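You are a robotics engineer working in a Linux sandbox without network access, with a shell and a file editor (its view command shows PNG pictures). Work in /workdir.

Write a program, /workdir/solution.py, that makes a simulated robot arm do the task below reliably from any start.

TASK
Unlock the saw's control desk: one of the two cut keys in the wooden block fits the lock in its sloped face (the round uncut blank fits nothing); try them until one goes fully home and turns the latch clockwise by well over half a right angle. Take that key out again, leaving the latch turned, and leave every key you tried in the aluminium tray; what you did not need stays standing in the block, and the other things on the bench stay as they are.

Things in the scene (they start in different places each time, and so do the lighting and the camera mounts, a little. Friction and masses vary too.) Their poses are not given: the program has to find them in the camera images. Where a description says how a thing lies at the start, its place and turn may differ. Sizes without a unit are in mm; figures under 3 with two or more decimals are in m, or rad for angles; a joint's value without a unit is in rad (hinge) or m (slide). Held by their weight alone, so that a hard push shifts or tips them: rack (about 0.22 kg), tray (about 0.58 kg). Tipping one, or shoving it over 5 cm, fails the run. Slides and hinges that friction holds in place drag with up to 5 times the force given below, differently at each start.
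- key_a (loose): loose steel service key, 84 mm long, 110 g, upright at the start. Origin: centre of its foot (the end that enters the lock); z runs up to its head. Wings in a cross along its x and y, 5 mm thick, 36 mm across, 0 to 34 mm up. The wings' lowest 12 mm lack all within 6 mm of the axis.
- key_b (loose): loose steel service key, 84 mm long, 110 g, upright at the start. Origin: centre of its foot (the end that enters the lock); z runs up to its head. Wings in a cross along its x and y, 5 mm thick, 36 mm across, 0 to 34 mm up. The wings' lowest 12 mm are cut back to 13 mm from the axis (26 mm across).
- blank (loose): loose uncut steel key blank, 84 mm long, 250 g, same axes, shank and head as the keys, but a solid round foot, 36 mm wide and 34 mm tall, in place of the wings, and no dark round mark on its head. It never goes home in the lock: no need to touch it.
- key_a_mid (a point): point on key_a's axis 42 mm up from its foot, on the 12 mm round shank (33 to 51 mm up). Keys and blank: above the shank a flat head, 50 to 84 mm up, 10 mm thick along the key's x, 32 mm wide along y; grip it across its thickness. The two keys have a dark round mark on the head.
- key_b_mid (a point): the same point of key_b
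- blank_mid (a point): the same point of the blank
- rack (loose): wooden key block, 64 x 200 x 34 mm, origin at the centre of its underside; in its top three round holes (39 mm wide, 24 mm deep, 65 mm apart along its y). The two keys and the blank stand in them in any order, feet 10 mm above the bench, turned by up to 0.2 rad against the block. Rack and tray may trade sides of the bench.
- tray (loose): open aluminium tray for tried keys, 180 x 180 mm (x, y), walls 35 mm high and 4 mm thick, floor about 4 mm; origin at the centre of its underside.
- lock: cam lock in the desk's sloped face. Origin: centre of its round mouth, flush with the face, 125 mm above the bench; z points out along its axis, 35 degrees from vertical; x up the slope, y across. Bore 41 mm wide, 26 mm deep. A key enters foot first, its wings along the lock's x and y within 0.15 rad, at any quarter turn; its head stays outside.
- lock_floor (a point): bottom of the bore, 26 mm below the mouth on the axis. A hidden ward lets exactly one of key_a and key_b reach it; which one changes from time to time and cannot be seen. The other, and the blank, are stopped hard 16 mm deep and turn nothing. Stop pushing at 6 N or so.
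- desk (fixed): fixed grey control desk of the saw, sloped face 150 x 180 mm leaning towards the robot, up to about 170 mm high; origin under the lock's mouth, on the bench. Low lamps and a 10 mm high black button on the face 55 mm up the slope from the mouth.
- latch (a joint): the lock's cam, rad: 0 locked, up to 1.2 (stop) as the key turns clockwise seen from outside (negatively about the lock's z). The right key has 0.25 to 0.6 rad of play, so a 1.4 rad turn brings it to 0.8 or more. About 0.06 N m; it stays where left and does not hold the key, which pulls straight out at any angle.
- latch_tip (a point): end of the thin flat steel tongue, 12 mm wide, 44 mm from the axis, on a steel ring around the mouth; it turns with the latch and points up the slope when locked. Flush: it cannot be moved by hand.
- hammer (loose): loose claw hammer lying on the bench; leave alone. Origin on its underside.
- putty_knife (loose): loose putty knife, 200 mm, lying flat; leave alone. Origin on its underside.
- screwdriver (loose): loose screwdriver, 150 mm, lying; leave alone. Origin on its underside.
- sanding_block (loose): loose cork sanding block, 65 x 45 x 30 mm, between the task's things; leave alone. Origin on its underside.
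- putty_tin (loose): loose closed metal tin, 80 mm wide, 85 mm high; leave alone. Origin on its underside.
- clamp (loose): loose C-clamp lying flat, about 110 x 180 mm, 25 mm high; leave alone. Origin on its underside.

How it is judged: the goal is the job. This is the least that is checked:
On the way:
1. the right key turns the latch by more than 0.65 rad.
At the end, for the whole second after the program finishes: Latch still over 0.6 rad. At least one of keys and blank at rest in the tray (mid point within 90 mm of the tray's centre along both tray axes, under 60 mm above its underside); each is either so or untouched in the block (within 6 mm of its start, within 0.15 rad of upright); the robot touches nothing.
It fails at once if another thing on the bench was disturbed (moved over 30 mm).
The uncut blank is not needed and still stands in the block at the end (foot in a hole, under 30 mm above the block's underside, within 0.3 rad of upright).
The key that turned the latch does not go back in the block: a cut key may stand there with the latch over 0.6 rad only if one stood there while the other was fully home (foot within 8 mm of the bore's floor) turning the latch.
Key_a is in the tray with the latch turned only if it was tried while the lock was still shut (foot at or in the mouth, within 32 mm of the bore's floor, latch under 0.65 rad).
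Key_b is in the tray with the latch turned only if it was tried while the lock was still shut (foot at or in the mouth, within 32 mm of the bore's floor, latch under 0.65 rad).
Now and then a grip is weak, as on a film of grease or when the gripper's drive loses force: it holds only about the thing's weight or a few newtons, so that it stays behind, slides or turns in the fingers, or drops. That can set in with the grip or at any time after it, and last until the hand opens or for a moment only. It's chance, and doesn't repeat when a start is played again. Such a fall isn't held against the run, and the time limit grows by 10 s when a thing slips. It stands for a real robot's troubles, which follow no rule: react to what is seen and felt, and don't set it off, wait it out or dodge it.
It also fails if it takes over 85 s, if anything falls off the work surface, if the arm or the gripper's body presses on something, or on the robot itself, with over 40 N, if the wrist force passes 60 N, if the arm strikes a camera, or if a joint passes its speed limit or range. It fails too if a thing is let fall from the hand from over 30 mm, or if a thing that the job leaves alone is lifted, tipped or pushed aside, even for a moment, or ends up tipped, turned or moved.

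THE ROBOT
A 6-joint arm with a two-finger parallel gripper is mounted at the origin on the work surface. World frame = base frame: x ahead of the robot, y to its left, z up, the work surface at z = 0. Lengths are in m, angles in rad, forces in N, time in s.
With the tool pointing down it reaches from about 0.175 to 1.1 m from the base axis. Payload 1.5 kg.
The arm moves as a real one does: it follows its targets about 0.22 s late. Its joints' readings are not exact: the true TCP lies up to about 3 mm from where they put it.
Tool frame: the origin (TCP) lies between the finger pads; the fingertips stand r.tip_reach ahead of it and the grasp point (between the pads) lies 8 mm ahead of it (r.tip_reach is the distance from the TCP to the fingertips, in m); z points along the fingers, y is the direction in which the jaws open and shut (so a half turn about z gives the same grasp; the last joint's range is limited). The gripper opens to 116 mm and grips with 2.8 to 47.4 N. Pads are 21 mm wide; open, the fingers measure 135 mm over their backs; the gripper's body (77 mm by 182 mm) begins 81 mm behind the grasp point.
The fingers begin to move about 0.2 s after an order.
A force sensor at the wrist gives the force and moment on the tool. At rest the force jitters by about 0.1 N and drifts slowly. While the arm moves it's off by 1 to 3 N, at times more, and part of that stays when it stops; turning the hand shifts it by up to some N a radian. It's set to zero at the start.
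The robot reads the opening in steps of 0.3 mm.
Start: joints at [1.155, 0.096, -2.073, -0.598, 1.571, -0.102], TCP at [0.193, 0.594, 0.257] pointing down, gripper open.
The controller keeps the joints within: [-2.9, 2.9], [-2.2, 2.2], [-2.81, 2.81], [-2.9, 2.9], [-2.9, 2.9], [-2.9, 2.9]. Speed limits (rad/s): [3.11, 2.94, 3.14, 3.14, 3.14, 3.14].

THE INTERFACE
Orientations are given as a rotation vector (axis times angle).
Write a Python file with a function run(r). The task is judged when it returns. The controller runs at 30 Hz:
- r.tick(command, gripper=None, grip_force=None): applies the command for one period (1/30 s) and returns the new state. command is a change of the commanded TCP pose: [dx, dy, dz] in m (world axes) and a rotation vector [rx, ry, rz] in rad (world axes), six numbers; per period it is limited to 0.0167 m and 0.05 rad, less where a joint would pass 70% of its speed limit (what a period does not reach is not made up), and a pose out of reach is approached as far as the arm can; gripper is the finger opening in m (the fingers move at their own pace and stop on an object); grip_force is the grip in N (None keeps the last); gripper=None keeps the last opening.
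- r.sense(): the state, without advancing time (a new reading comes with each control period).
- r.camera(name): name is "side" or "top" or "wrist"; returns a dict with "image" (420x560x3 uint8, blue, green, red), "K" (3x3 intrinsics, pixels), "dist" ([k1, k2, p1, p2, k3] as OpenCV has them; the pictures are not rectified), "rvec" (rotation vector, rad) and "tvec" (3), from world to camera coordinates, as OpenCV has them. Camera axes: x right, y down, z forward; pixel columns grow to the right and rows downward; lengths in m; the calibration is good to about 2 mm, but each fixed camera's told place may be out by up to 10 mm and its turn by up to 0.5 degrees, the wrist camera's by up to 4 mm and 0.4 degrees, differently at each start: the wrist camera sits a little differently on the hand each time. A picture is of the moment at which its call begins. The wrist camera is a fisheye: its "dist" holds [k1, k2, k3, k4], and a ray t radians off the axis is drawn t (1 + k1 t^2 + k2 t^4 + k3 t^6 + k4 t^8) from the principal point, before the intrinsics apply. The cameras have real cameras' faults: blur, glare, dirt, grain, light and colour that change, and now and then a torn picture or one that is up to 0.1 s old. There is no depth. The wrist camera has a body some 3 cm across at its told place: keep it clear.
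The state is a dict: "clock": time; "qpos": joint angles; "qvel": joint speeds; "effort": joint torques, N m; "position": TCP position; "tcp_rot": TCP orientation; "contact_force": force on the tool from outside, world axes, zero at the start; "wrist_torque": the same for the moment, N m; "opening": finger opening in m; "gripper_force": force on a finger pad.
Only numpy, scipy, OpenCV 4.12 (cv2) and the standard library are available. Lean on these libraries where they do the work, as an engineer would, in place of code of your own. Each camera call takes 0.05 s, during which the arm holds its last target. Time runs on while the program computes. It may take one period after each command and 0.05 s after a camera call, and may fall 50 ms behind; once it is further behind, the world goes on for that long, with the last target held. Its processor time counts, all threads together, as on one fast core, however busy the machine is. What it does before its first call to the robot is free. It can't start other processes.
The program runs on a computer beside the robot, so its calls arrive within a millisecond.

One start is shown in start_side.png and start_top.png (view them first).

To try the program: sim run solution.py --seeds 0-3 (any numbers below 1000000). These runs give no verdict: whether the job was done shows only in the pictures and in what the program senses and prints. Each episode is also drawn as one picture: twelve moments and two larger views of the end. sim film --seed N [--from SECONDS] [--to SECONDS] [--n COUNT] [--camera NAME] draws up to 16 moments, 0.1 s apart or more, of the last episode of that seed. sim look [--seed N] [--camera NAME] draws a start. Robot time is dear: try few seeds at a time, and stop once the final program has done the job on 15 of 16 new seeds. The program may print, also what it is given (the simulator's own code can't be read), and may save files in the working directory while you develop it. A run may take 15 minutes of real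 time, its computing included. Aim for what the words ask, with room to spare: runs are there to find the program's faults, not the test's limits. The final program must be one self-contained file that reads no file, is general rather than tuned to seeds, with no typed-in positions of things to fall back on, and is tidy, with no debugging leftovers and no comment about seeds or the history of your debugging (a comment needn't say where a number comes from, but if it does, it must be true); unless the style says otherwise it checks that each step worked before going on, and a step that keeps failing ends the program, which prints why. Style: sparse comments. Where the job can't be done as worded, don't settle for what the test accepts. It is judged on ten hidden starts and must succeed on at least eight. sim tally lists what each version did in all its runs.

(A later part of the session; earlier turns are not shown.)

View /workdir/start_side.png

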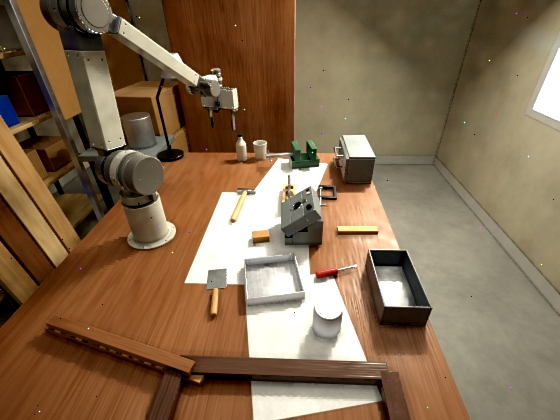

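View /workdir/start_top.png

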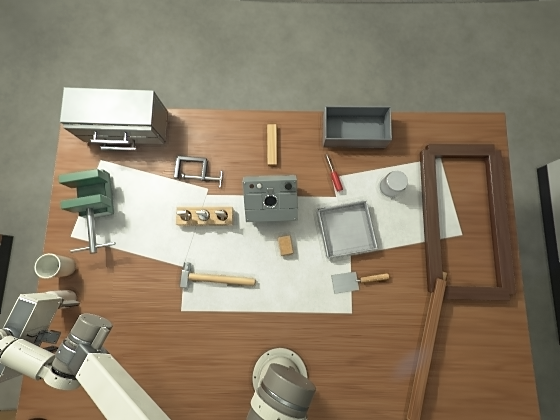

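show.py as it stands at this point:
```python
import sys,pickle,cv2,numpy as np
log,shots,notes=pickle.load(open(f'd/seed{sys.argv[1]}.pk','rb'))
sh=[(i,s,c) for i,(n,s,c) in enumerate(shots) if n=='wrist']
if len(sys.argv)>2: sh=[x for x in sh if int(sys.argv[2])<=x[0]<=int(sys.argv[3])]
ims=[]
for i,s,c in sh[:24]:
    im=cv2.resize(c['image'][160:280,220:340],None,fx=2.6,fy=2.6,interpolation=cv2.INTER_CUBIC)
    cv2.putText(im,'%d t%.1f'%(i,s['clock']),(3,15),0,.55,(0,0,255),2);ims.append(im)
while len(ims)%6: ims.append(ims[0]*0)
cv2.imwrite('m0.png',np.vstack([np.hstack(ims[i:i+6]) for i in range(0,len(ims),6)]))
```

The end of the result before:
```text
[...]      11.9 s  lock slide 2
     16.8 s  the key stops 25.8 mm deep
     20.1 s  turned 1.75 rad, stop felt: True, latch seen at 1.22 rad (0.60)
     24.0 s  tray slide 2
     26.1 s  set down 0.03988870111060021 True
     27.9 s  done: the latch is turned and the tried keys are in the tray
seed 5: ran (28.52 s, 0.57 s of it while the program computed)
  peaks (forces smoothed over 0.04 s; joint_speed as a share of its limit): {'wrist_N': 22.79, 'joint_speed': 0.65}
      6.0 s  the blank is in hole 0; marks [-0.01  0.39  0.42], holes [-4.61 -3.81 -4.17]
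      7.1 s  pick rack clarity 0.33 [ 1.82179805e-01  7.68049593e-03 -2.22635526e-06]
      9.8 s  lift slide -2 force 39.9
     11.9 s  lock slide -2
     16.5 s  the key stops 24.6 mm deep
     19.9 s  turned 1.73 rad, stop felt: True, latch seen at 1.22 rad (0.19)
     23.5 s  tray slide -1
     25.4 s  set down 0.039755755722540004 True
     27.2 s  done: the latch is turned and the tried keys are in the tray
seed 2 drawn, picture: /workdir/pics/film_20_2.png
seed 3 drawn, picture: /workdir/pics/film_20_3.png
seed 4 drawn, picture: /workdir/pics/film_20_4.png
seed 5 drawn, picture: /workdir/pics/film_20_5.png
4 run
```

```bash
cd /workdir; cat > tr.py <<'E'
import pickle,sys,numpy as np
from scipy.spatial.transform import Rotation as R
np.set_printoptions(precision=2,suppress=True,linewidth=200)
log,shots,notes=pickle.load(open(f'd/seed{sys.argv[1]}.pk','rb'))
if len(sys.argv)==2:
    F=np.array([np.linalg.norm(s['contact_force']) for s,c,g in log]);t=np.array([s['clock'] for s,c,g in log])
    print(sys.argv[1],[(round(float(t[i]),1),round(float(F[i]))) for i in range(len(F)) if F[i]>7 and F[i]==F[max(0,i-20):i+20].max()]);sys.exit()
a,b,k=float(sys.argv[2]),float(sys.argv[3]),int(sys.argv[4]);L=[x for x in log if a<=x[0]['clock']<=b];s0=L[0][0];R0=R.from_rotvec(s0['tcp_rot']);M=R0.as_matrix()
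C=np.cumsum([c for s,c,g in L],0)
for (s,c,g),cc in list(zip(L,C))[::k]:
    print('%.2f'%s['clock'],'p',(s['position']-s0['position'])@M*1e3,'cmd',cc[:3]@M*1e3,'%.3f'%(R0.inv()*R.from_rotvec(s['tcp_rot'])).as_rotvec()[2],'F',(s['contact_force']-s0['contact_force'])@M,'T',(s['wrist_torque']-s0['wrist_torque'])@M,'%.1f %.1f'%(s['opening']*1e3,s['gripper_force']))
E
for s in 2 3 4 5; do python3 tr.py $s; done; python3 tr.py 2 13 21.5 4; python3 tr.py 5 16 21 3; python3 show.py 2
```

View /workdir/m0.png

```text
2 [(16.6, 9), (18.0, 34), (20.7, 10), (26.4, 9)]
3 [(16.4, 10), (17.4, 16), (20.1, 9), (25.1, 9)]
4 [(16.8, 10), (19.4, 8), (20.5, 11), (26.3, 11)]
5 [(16.5, 12), (17.5, 17), (19.1, 23), (20.0, 23), (25.6, 10)]
13.02 p [0. 0. 0.] cmd [-0.02 -0.07  0.09] 0.000 F [0. 0. 0.] T [0. 0. 0.] 9.7 39.8
13.15 p [ 0.4  -0.36  0.59] cmd [-0.25 -0.3   0.29] -0.000 F [0.08 0.24 0.18] T [ 0.    0.01 -0.01] 9.7 39.8
13.28 p [ 0.44 -0.69  1.  ] cmd [-0.49 -0.36  0.76] -0.000 F [ 0.17 -0.02  0.2 ] T [-0.  0. -0.] 9.7 39.8
13.42 p [ 0.43 -0.97  1.35] cmd [-0.5  -0.37  2.62] -0.000 F [-0.13 -0.15 -0.13] T [ 0.01  0.   -0.01] 9.7 39.8
13.55 p [ 0.47 -0.93  2.58] cmd [-0.5  -0.37  3.89] -0.000 F [ 0.13 -0.35  0.07] T [ 0.01  0.   -0.02] 9.7 39.8
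13.68 p [ 0.51 -0.87  4.07] cmd [-0.5  -0.37  4.56] -0.000 F [0.07 0.11 0.3 ] T [ 0.01  0.01 -0.02] 9.7 39.8
13.82 p [ 0.53 -1.01  5.  ] cmd [-0.5  -0.37  5.22] -0.000 F [-0.05  0.12  0.24] T [ 0.01  0.01 -0.02] 9.7 39.8
13.95 p [ 0.56 -0.98  5.66] cmd [-0.5  -0.37  5.89] -0.000 F [ 0.18 -0.07  0.23] T [ 0.01 -0.   -0.  ] 9.7 39.8
14.08 p [ 0.58 -0.97  6.32] cmd [-0.5  -0.37  6.56] -0.000 F [ 0.15 -0.02  0.32] T [ 0.01  0.   -0.01] 9.7 39.8
14.22 p [ 0.6  -0.97  7.  ] cmd [-0.5  -0.37  7.82] -0.001 F [ 0.16 -0.2   0.25] T [ 0.01 -0.01 -0.02] 9.7 39.8
14.35 p [ 0.63 -0.95  7.95] cmd [-0.51 -0.37  9.69] -0.001 F [ 0.07 -0.13  0.17] T [ 0.01 -0.   -0.01] 9.7 39.8
14.48 p [ 0.77 -0.97  9.53] cmd [-0.51 -0.37 11.56] -0.001 F [ 0.01 -0.18 -0.24] T [ 0.01  0.   -0.01] 9.7 39.8
14.62 p [ 0.87 -1.03 11.35] cmd [-0.51 -0.37 13.42] -0.002 F [ 0.54 -0.05 -0.28] T [ 0.01  0.01 -0.01] 9.7 39.8
14.75 p [ 0.95 -1.07 13.19] cmd [-0.51 -0.38 15.29] -0.002 F [0.05 0.37 0.03] T [ 0.02 -0.01 -0.02] 9.7 39.8
14.88 p [ 0.59 -1.   15.06] cmd [-0.52 -0.38 17.16] -0.001 F [ 0.18 -0.33  0.22] T [ 0.02  0.   -0.01] 9.7 39.8
15.02 p [ 0.1  -0.94 16.95] cmd [-0.52 -0.38 19.02] -0.001 F [-0.1  -0.26 -0.24] T [ 0.01 -0.02 -0.01] 9.7 39.8
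15.15 p [-0.06 -0.91 18.8 ] cmd [-0.52 -0.38 19.99] -0.000 F [ 0.44 -0.05 -0.24] T [ 0.01  0.   -0.02] 9.7 39.8
15.28 p [-0.01 -0.96 20.23] cmd [-0.52 -0.38 20.66] -0.000 F [ 0.27 -0.16 -0.34] T [ 0.01  0.01 -0.01] 9.7 39.8
15.42 p [ 0.   -0.94 21.08] cmd [-0.52 -0.38 21.32] -0.000 F [0.13 0.2  0.08] T [ 0.01 -0.   -0.  ] 9.7 39.8
15.55 p [ 0.02 -0.9  21.77] cmd [-0.52 -0.38 21.99] -0.000 F [ 0.31  0.02 -0.1 ] T [ 0.   -0.01 -0.01] 9.7 39.8
15.68 p [ 0.02 -0.89 22.46] cmd [-0.52 -0.38 22.66] -0.000 F [ 0.41  0.22 -0.11] T [-0. -0. -0.] 9.7 39.8
15.82 p [ 0.   -0.91 23.16] cmd [-0.53 -0.38 23.92] -0.000 F [ 0.38  0.07 -0.2 ] T [ 0.    0.   -0.02] 9.7 39.8
15.95 p [ 0.01 -0.87 24.11] cmd [-0.53 -0.39 25.79] -0.000 F [0.21 0.41 0.11] T [ 0.01 -0.01 -0.01] 9.7 39.8
16.08 p [-0.02 -0.9  25.71] cmd [-0.53 -0.39 27.66] -0.000 F [ 0.41 -0.12 -0.37] T [ 0.   -0.01 -0.02] 9.7 39.8
16.22 p [-0.03 -0.94 27.53] cmd [-0.53 -0.39 29.52] -0.000 F [ 0.07  0.05 -0.09] T [ 0.   -0.   -0.01] 9.7 39.8
16.35 p [ 0.01 -0.97 29.32] cmd [-0.53 -0.39 30.19] -0.000 F [0.29 0.67 0.09] T [ 0.    0.01 -0.02] 9.7 39.8
16.48 p [ 0.01 -0.93 30.47] cmd [-0.54 -0.39 30.86] -0.000 F [-0.73 -0.86 -4.54] T [ 0.23 -0.09 -0.02] 9.7 39.8
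16.62 p [ 0.05 -0.49 30.51] cmd [-0.53 -0.39 28.64] -0.000 F [-0.01 -1.93 -9.22] T [ 0.41  0.02 -0.02] 9.7 39.8
16.75 p [ 0.05 -0.47 30.51] cmd [-0.53 -0.39 28.64] -0.000 F [ 0.08 -1.29 -8.79] T [ 0.36  0.04 -0.02] 9.7 39.8
16.88 p [ 0.05 -0.46 30.5 ] cmd [-0.53 -0.38 28.64] -0.000 F [-0.09 -1.32 -8.83] T [ 0.37  0.04 -0.02] 9.7 39.8
17.02 p [ 0.04 -0.44 30.5 ] cmd [-0.53 -0.35 28.64] 0.015 F [ 0.09 -0.33 -8.05] T [ 0.24  0.02 -0.03] 9.7 39.8
17.15 p [ 0.04 -0.44 30.5 ] cmd [-0.54 -0.3  28.64] 0.075 F [-0.19 -1.49 -8.48] T [ 0.17 -0.01 -0.03] 9.7 39.8
17.28 p [ 0.04 -0.44 30.51] cmd [-0.56 -0.25 28.64] 0.178 F [ 0.22 -0.15 -8.31] T [ 0.2  -0.   -0.04] 9.7 39.8
17.42 p [ 0.32 -0.65 30.53] cmd [-0.58 -0.22 28.64] 0.303 F [  1.91  -7.34 -14.61] T [ 1.85  0.41 -0.11] 10.0 39.9
17.55 p [ 0.68 -0.85 30.54] cmd [-0.51 -0.51 28.64] 0.438 F [  3.63 -13.22 -23.52] T [ 3.53  0.86 -0.21] 10.0 40.3
17.68 p [ 0.73 -0.87 30.54] cmd [-0.38 -1.1  28.64] 0.576 F [  2.94 -16.   -24.95] T [ 3.86  0.98 -0.34] 10.0 40.5
17.82 p [ 1.31 -1.07 30.54] cmd [-0.26 -1.69 28.64] 0.716 F [  6.62 -16.63 -26.73] T [ 4.31  1.83 -0.32] 10.0 40.7
17.95 p [ 1.87 -1.95 30.52] cmd [-0.05 -2.24 28.64] 0.856 F [  9.88 -16.87 -28.  ] T [ 4.12  2.76 -0.35] 10.3 40.9
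18.08 p [ 2.14 -2.09 30.48] cmd [ 0.26 -2.76 28.64] 0.996 F [ 11.99 -16.18 -25.61] T [ 4.02  3.22 -0.41] 10.3 41.0
18.22 p [ 2.17 -2.38 30.4 ] cmd [ 0.63 -3.24 28.64] 1.136 F [ 12.6  -13.97 -19.48] T [ 3.64  3.5  -0.47] 10.3 41.0
18.35 p [ 2.12 -2.37 30.36] cmd [ 1.06 -3.69 28.64] 1.260 F [ 11.39 -12.56 -15.16] T [ 3.24  3.3  -0.48] 10.3 40.9
18.48 p [ 2.11 -2.24 30.3 ] cmd [ 1.5  -4.13 28.64] 1.348 F [ 12.47 -10.94  -9.48] T [ 2.66  3.32 -0.41] 10.0 40.7
18.62 p [ 2.3  -2.16 30.28] cmd [ 1.99 -4.51 28.64] 1.417 F [10.18 -9.62 -9.17] T [ 2.21  3.   -0.37] 10.0 40.6
18.75 p [ 2.56 -2.13 30.26] cmd [ 2.5  -4.88 28.64] 1.477 F [10.37 -6.7  -6.28] T [ 1.67  2.82 -0.35] 10.0 40.4
18.88 p [ 2.79 -2.13 30.25] cmd [ 3.06 -5.15 28.64] 1.535 F [ 9.34 -5.29 -3.28] T [ 1.25  2.66 -0.33] 10.0 40.3
19.02 p [ 3.05 -2.2  30.25] cmd [ 3.58 -5.37 28.64] 1.592 F [ 8.96 -4.87 -2.11] T [ 1.    2.47 -0.36] 10.0 40.2
19.15 p [ 3.32 -2.32 30.28] cmd [ 4.04 -5.56 28.64] 1.648 F [ 7.72 -4.11 -2.41] T [ 0.94  2.25 -0.42] 10.0 40.2
19.28 p [ 3.5  -2.42 30.29] cmd [ 4.4  -5.71 28.64] 1.704 F [ 6.58 -4.51 -2.52] T [ 0.91  1.98 -0.46] 10.0 40.2
19.42 p [ 3.55 -2.48 30.3 ] cmd [ 4.69 -5.87 28.64] 1.760 F [ 5.61 -5.1  -1.64] T [ 0.82  1.72 -0.48] 10.0 40.2
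19.55 p [ 3.55 -2.49 30.29] cmd [ 4.91 -6.03 28.64] 1.816 F [ 4.74 -3.93 -0.74] T [ 0.63  1.5  -0.47] 10.0 40.2
19.68 p [ 3.52 -2.48 30.28] cmd [ 5.01 -6.1  28.64] 1.872 F [ 3.36 -2.66  0.77] T [ 0.29  1.33 -0.45] 10.0 40.2
19.82 p [ 3.47 -2.44 30.26] cmd [ 5.03 -6.1  28.64] 1.912 F [ 4.12 -0.72  3.78] T [-0.12  1.43 -0.41] 10.0 40.2
19.95 p [ 3.8  -2.52 30.15] cmd [ 5.04 -6.09 28.64] 1.913 F [2.08 0.76 7.56] T [-0.51  0.84 -0.33] 10.0 40.1
20.08 p [ 3.94 -2.44 30.03] cmd [ 5.04 -6.09 28.64] 1.893 F [0.93 0.98 6.45] T [-0.57  0.57 -0.19] 10.0 39.9
20.22 p [ 4.04 -2.62 29.91] cmd [ 5.04 -6.09 28.64] 1.881 F [1.47 2.59 7.67] T [-0.97  0.6  -0.19] 9.7 39.9
20.35 p [ 4.14 -2.7  29.73] cmd [ 5.04 -6.09 28.64] 1.876 F [0.64 2.95 6.87] T [-1.04  0.43 -0.18] 9.7 39.9
20.58 p [ 4.13 -2.7  29.72] cmd [ 5.04 -6.09 25.64] 1.874 F [0.67 2.93 6.27] T [-1.05  0.41 -0.16] 9.7 39.9
20.72 p [ 4.14 -3.17 29.39] cmd [ 5.05 -6.09 19.34] 1.874 F [2.38 7.03 6.6 ] T [-2.09  0.71 -0.21] 10.0 39.9
20.85 p [ 3.9  -3.01 24.96] cmd [ 5.08 -6.03 12.94] 1.874 F [-0.54  2.33 -0.13] T [-0.75 -0.31 -0.02] 9.7 39.8
20.98 p [ 3.96 -6.18 19.44] cmd [ 5.08 -6.06  6.54] 1.873 F [-0.27 -0.2   0.63] T [ 0.03 -0.01 -0.01] 9.7 39.8
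21.12 p [ 4.73 -6.41 12.  ] cmd [ 5.07 -6.13  0.14] 1.871 F [ 0.01 -0.66 -0.37] T [ 0.01 -0.01 -0.01] 9.7 39.8
21.25 p [ 5.27 -6.12  5.  ] cmd [ 5.04 -6.25 -6.26] 1.870 F [ 0.37 -1.46 -0.05] T [-0.   -0.01 -0.01] 9.7 39.8
21.38 p [ 5.49 -6.35 -1.48] cmd [  5.06  -6.24 -17.51] 1.869 F [ 0.21 -0.9   0.48] T [ 0.01 -0.   -0.01] 9.7 39.8
16.01 p [0. 0. 0.] cmd [-0.   -0.    0.47] 0.000 F [0. 0. 0.] T [0. 0. 0.] 9.7 39.9
16.11 p [ 0.08 -0.01  1.15] cmd [-0.   -0.    1.87] -0.000 F [ 0.08  0.06 -0.16] T [0.01 0.   0.01] 9.7 39.9
16.21 p [ 0.05 -0.04  2.5 ] cmd [-0.   -0.    3.27] 0.000 F [-0.19  0.2   0.15] T [-0.01 -0.   -0.  ] 9.7 39.9
16.31 p [ 0.04 -0.07  3.88] cmd [-0.01 -0.    4.37] 0.000 F [-0.08  0.31  0.19] T [-0.01  0.   -0.01] 9.7 39.9
16.41 p [ 0.02 -0.09  5.2 ] cmd [-0.01 -0.    4.87] 0.000 F [-0.26  0.25 -0.07] T [-0.02 -0.01  0.  ] 9.7 39.9
16.51 p [0.07 0.36 5.67] cmd [-0.01 -0.    3.79] 0.000 F [ 0.2  -1.23 -9.02] T [ 0.5  -0.13  0.  ] 9.7 39.9
16.61 p [0.07 0.48 5.68] cmd [-0.   -0.    3.09] 0.000 F [ -0.25  -2.01 -11.17] T [ 0.65 -0.15  0.01] 9.7 39.9
16.71 p [0.08 0.46 5.69] cmd [-0.   -0.    3.09] 0.000 F [  0.15  -1.87 -11.13] T [ 0.66 -0.14  0.02] 9.7 39.9
16.81 p [0.08 0.47 5.69] cmd [-0.    0.01  3.09] 0.000 F [ -0.22  -1.89 -11.15] T [ 0.65 -0.16  0.02] 9.7 39.9
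16.91 p [0.06 0.49 5.68] cmd [-0.01  0.04  3.09] 0.003 F [ -0.12  -1.43 -10.54] T [ 0.46 -0.18 -0.  ] 9.7 39.9
17.01 p [0.05 0.58 5.65] cmd [-0.01  0.11  3.09] 0.026 F [  0.21   2.03 -10.29] T [-0.07 -0.25 -0.03] 9.7 39.9
17.11 p [0.05 0.58 5.65] cmd [-0.03  0.21  3.09] 0.075 F [-0.31  1.37 -9.7 ] T [-0.15 -0.23 -0.05] 9.7 39.9
17.21 p [0.05 0.59 5.64] cmd [-0.06  0.33  3.09] 0.149 F [-0.81  1.26 -9.28] T [-0.16 -0.24 -0.03] 9.7 39.9
17.31 p [0.07 0.58 5.64] cmd [-0.11  0.45  3.09] 0.239 F [ -1.2    1.26 -12.86] T [ 0.08 -0.17 -0.06] 9.7 39.9
17.41 p [0.18 0.47 5.66] cmd [-0.15  0.55  3.09] 0.337 F [  2.37  -2.3  -14.4 ] T [ 0.86  0.18 -0.1 ] 9.7 39.9
17.51 p [0.38 0.41 5.68] cmd [-0.2   0.61  3.09] 0.438 F [  1.73  -3.99 -16.21] T [ 1.33  0.35 -0.21] 9.7 40.0
17.61 p [0.28 0.52 5.65] cmd [-0.25  0.67  3.09] 0.542 F [  0.15  -1.84 -13.91] T [ 0.49 -0.13 -0.23] 9.7 39.9
17.71 p [0.18 0.64 5.61] cmd [-0.31  0.72  3.09] 0.646 F [-1.98  0.87 -9.4 ] T [-0.19 -0.64 -0.26] 9.7 40.0
17.81 p [-0.04  0.86  5.59] cmd [-0.38  0.79  3.09] 0.751 F [-2.68  0.68 -9.04] T [-0.3  -0.87 -0.25] 9.7 40.0
17.91 p [-0.34  1.18  5.58] cmd [-0.5   0.88  3.09] 0.856 F [-3.55  2.13 -9.74] T [-0.28 -0.84 -0.25] 9.7 40.0
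18.01 p [-0.67  1.42  5.58] cmd [-0.67  1.01  3.09] 0.961 F [ -3.2    2.69 -11.92] T [-0.3  -1.01 -0.27] 9.7 40.0
18.11 p [-1.    1.62  5.56] cmd [-0.83  1.17  3.09] 1.066 F [ -2.83   3.31 -10.45] T [-0.32 -1.09 -0.27] 9.7 40.0
18.21 p [-1.34  1.78  5.56] cmd [-0.98  1.34  3.09] 1.171 F [ -4.73   1.89 -12.93] T [-0.28 -1.24 -0.26] 9.7 40.0
18.31 p [-1.65  1.91  5.57] cmd [-1.14  1.47  3.09] 1.259 F [ -4.23   1.01 -14.1 ] T [-0.24 -1.33 -0.26] 9.7 40.0
18.41 p [-1.9   2.03  5.56] cmd [-1.29  1.57  3.09] 1.328 F [ -4.98   2.42 -15.48] T [-0.14 -1.4  -0.26] 9.7 40.0
18.51 p [-2.11  2.09  5.57] cmd [-1.49  1.72  3.09] 1.382 F [ -6.49   2.42 -15.13] T [-0.08 -1.45 -0.26] 9.7 40.0
18.61 p [-2.31  2.15  5.57] cmd [-1.74  1.88  3.09] 1.430 F [ -5.03   2.03 -17.47] T [ 0.   -1.46 -0.26] 9.7 40.0
18.71 p [-2.52  2.22  5.59] cmd [-1.94  2.    3.09] 1.475 F [ -4.7    1.68 -18.04] T [ 0.1  -1.41 -0.26] 9.7 40.0
18.81 p [-2.73  2.24  5.59] cmd [-2.13  2.1   3.09] 1.518 F [ -4.87   1.4  -19.69] T [ 0.2  -1.38 -0.27] 9.7 40.0
18.91 p [-2.92  2.28  5.61] cmd [-2.32  2.2   3.09] 1.561 F [ -4.6    0.48 -21.59] T [ 0.28 -1.33 -0.26] 9.7 40.0
19.01 p [-3.11  2.3   5.61] cmd [-2.48  2.27  3.09] 1.603 F [ -4.59  -0.04 -22.37] T [ 0.39 -1.33 -0.27] 9.7 40.0
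19.11 p [-3.27  2.31  5.64] cmd [-2.58  2.3   3.09] 1.644 F [ -4.85   0.25 -21.68] T [ 0.36 -1.28 -0.57] 9.7 40.2
19.21 p [-3.38  2.33  5.65] cmd [-2.56  2.31  3.09] 1.676 F [ -4.76   0.78 -21.09] T [ 0.27 -1.2  -0.81] 10.0 40.7
19.31 p [-3.41  2.34  5.65] cmd [-2.54  2.31  3.09] 1.684 F [ -4.57   0.85 -21.21] T [ 0.26 -1.17 -0.86] 10.0 40.8
19.41 p [-3.42  2.35  5.64] cmd [-2.53  2.31  3.09] 1.678 F [ -4.64   0.79 -21.95] T [ 0.29 -1.17 -0.76] 10.0 40.5
19.51 p [-3.41  2.34  5.64] cmd [-2.53  2.31  3.09] 1.664 F [ -4.4    0.07 -22.17] T [ 0.4  -1.11 -0.58] 9.7 40.2
19.61 p [-3.39  2.34  5.64] cmd [-2.53  2.31  3.09] 1.654 F [ -3.82   0.08 -22.93] T [ 0.5  -1.02 -0.49] 9.7 40.2
19.71 p [-3.39  2.33  5.64] cmd [-2.53  2.31  3.09] 1.649 F [ -3.54   0.07 -22.98] T [ 0.52 -0.96 -0.46] 9.7 40.1
19.81 p [-3.39  2.32  5.65] cmd [-2.53  2.31  3.09] 1.647 F [ -3.61   0.31 -23.13] T [ 0.51 -0.94 -0.43] 9.7 40.1
20.01 p [-3.38  2.34  5.64] cmd [-2.52  2.31  1.29] 1.645 F [ -3.97  -0.06 -23.23] T [ 0.51 -0.93 -0.42] 9.7 40.1
20.11 p [-3.37  2.32  5.58] cmd [-2.52  2.31 -3.01] 1.645 F [-3.4  -1.4  -9.36] T [ 0.8  -0.81 -0.43] 9.7 40.1
20.21 p [-3.37  2.26  5.32] cmd [-2.51  2.31 -7.81] 1.645 F [-2.71 -0.06  8.47] T [ 0.22 -0.72 -0.43] 9.7 40.1
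20.31 p [-3.39  3.67  2.12] cmd [ -2.5    2.32 -12.61] 1.645 F [-2.9  -1.12  4.61] T [ 0.41 -0.94 -0.28] 9.7 40.1
20.41 p [-2.74  4.62 -4.12] cmd [ -2.5    2.32 -17.41] 1.645 F [ 0.4  -0.86  1.46] T [ 0.4  -0.03 -0.03] 9.7 40.0
20.51 p [-2.96  4.49 -9.97] cmd [ -2.43   2.3  -22.21] 1.647 F [0.4  0.64 0.94] T [ 0.17 -0.03 -0.02] 9.7 40.0
20.61 p [ -3.15   4.39 -15.12] cmd [ -2.33   2.31 -27.01] 1.647 F [0.94 1.2  0.56] T [-0.02 -0.04 -0.03] 9.7 40.0
20.71 p [ -3.51   4.12 -19.84] cmd [ -2.24   2.32 -31.81] 1.648 F [-1.21  0.28  0.89] T [-0.09 -0.05 -0.02] 9.7 40.0
20.81 p [ -3.88   3.59 -24.37] cmd [ -2.23   2.33 -39.31] 1.648 F [-0.28  0.12 -0.13] T [-0.07 -0.03 -0.03] 9.7 40.0
20.91 p [ -4.12   2.96 -29.47] cmd [ -2.21   2.33 -50.56] 1.649 F [-0.84  1.49 -0.06] T [-0.09 -0.04 -0.02] 9.7 40.0
```

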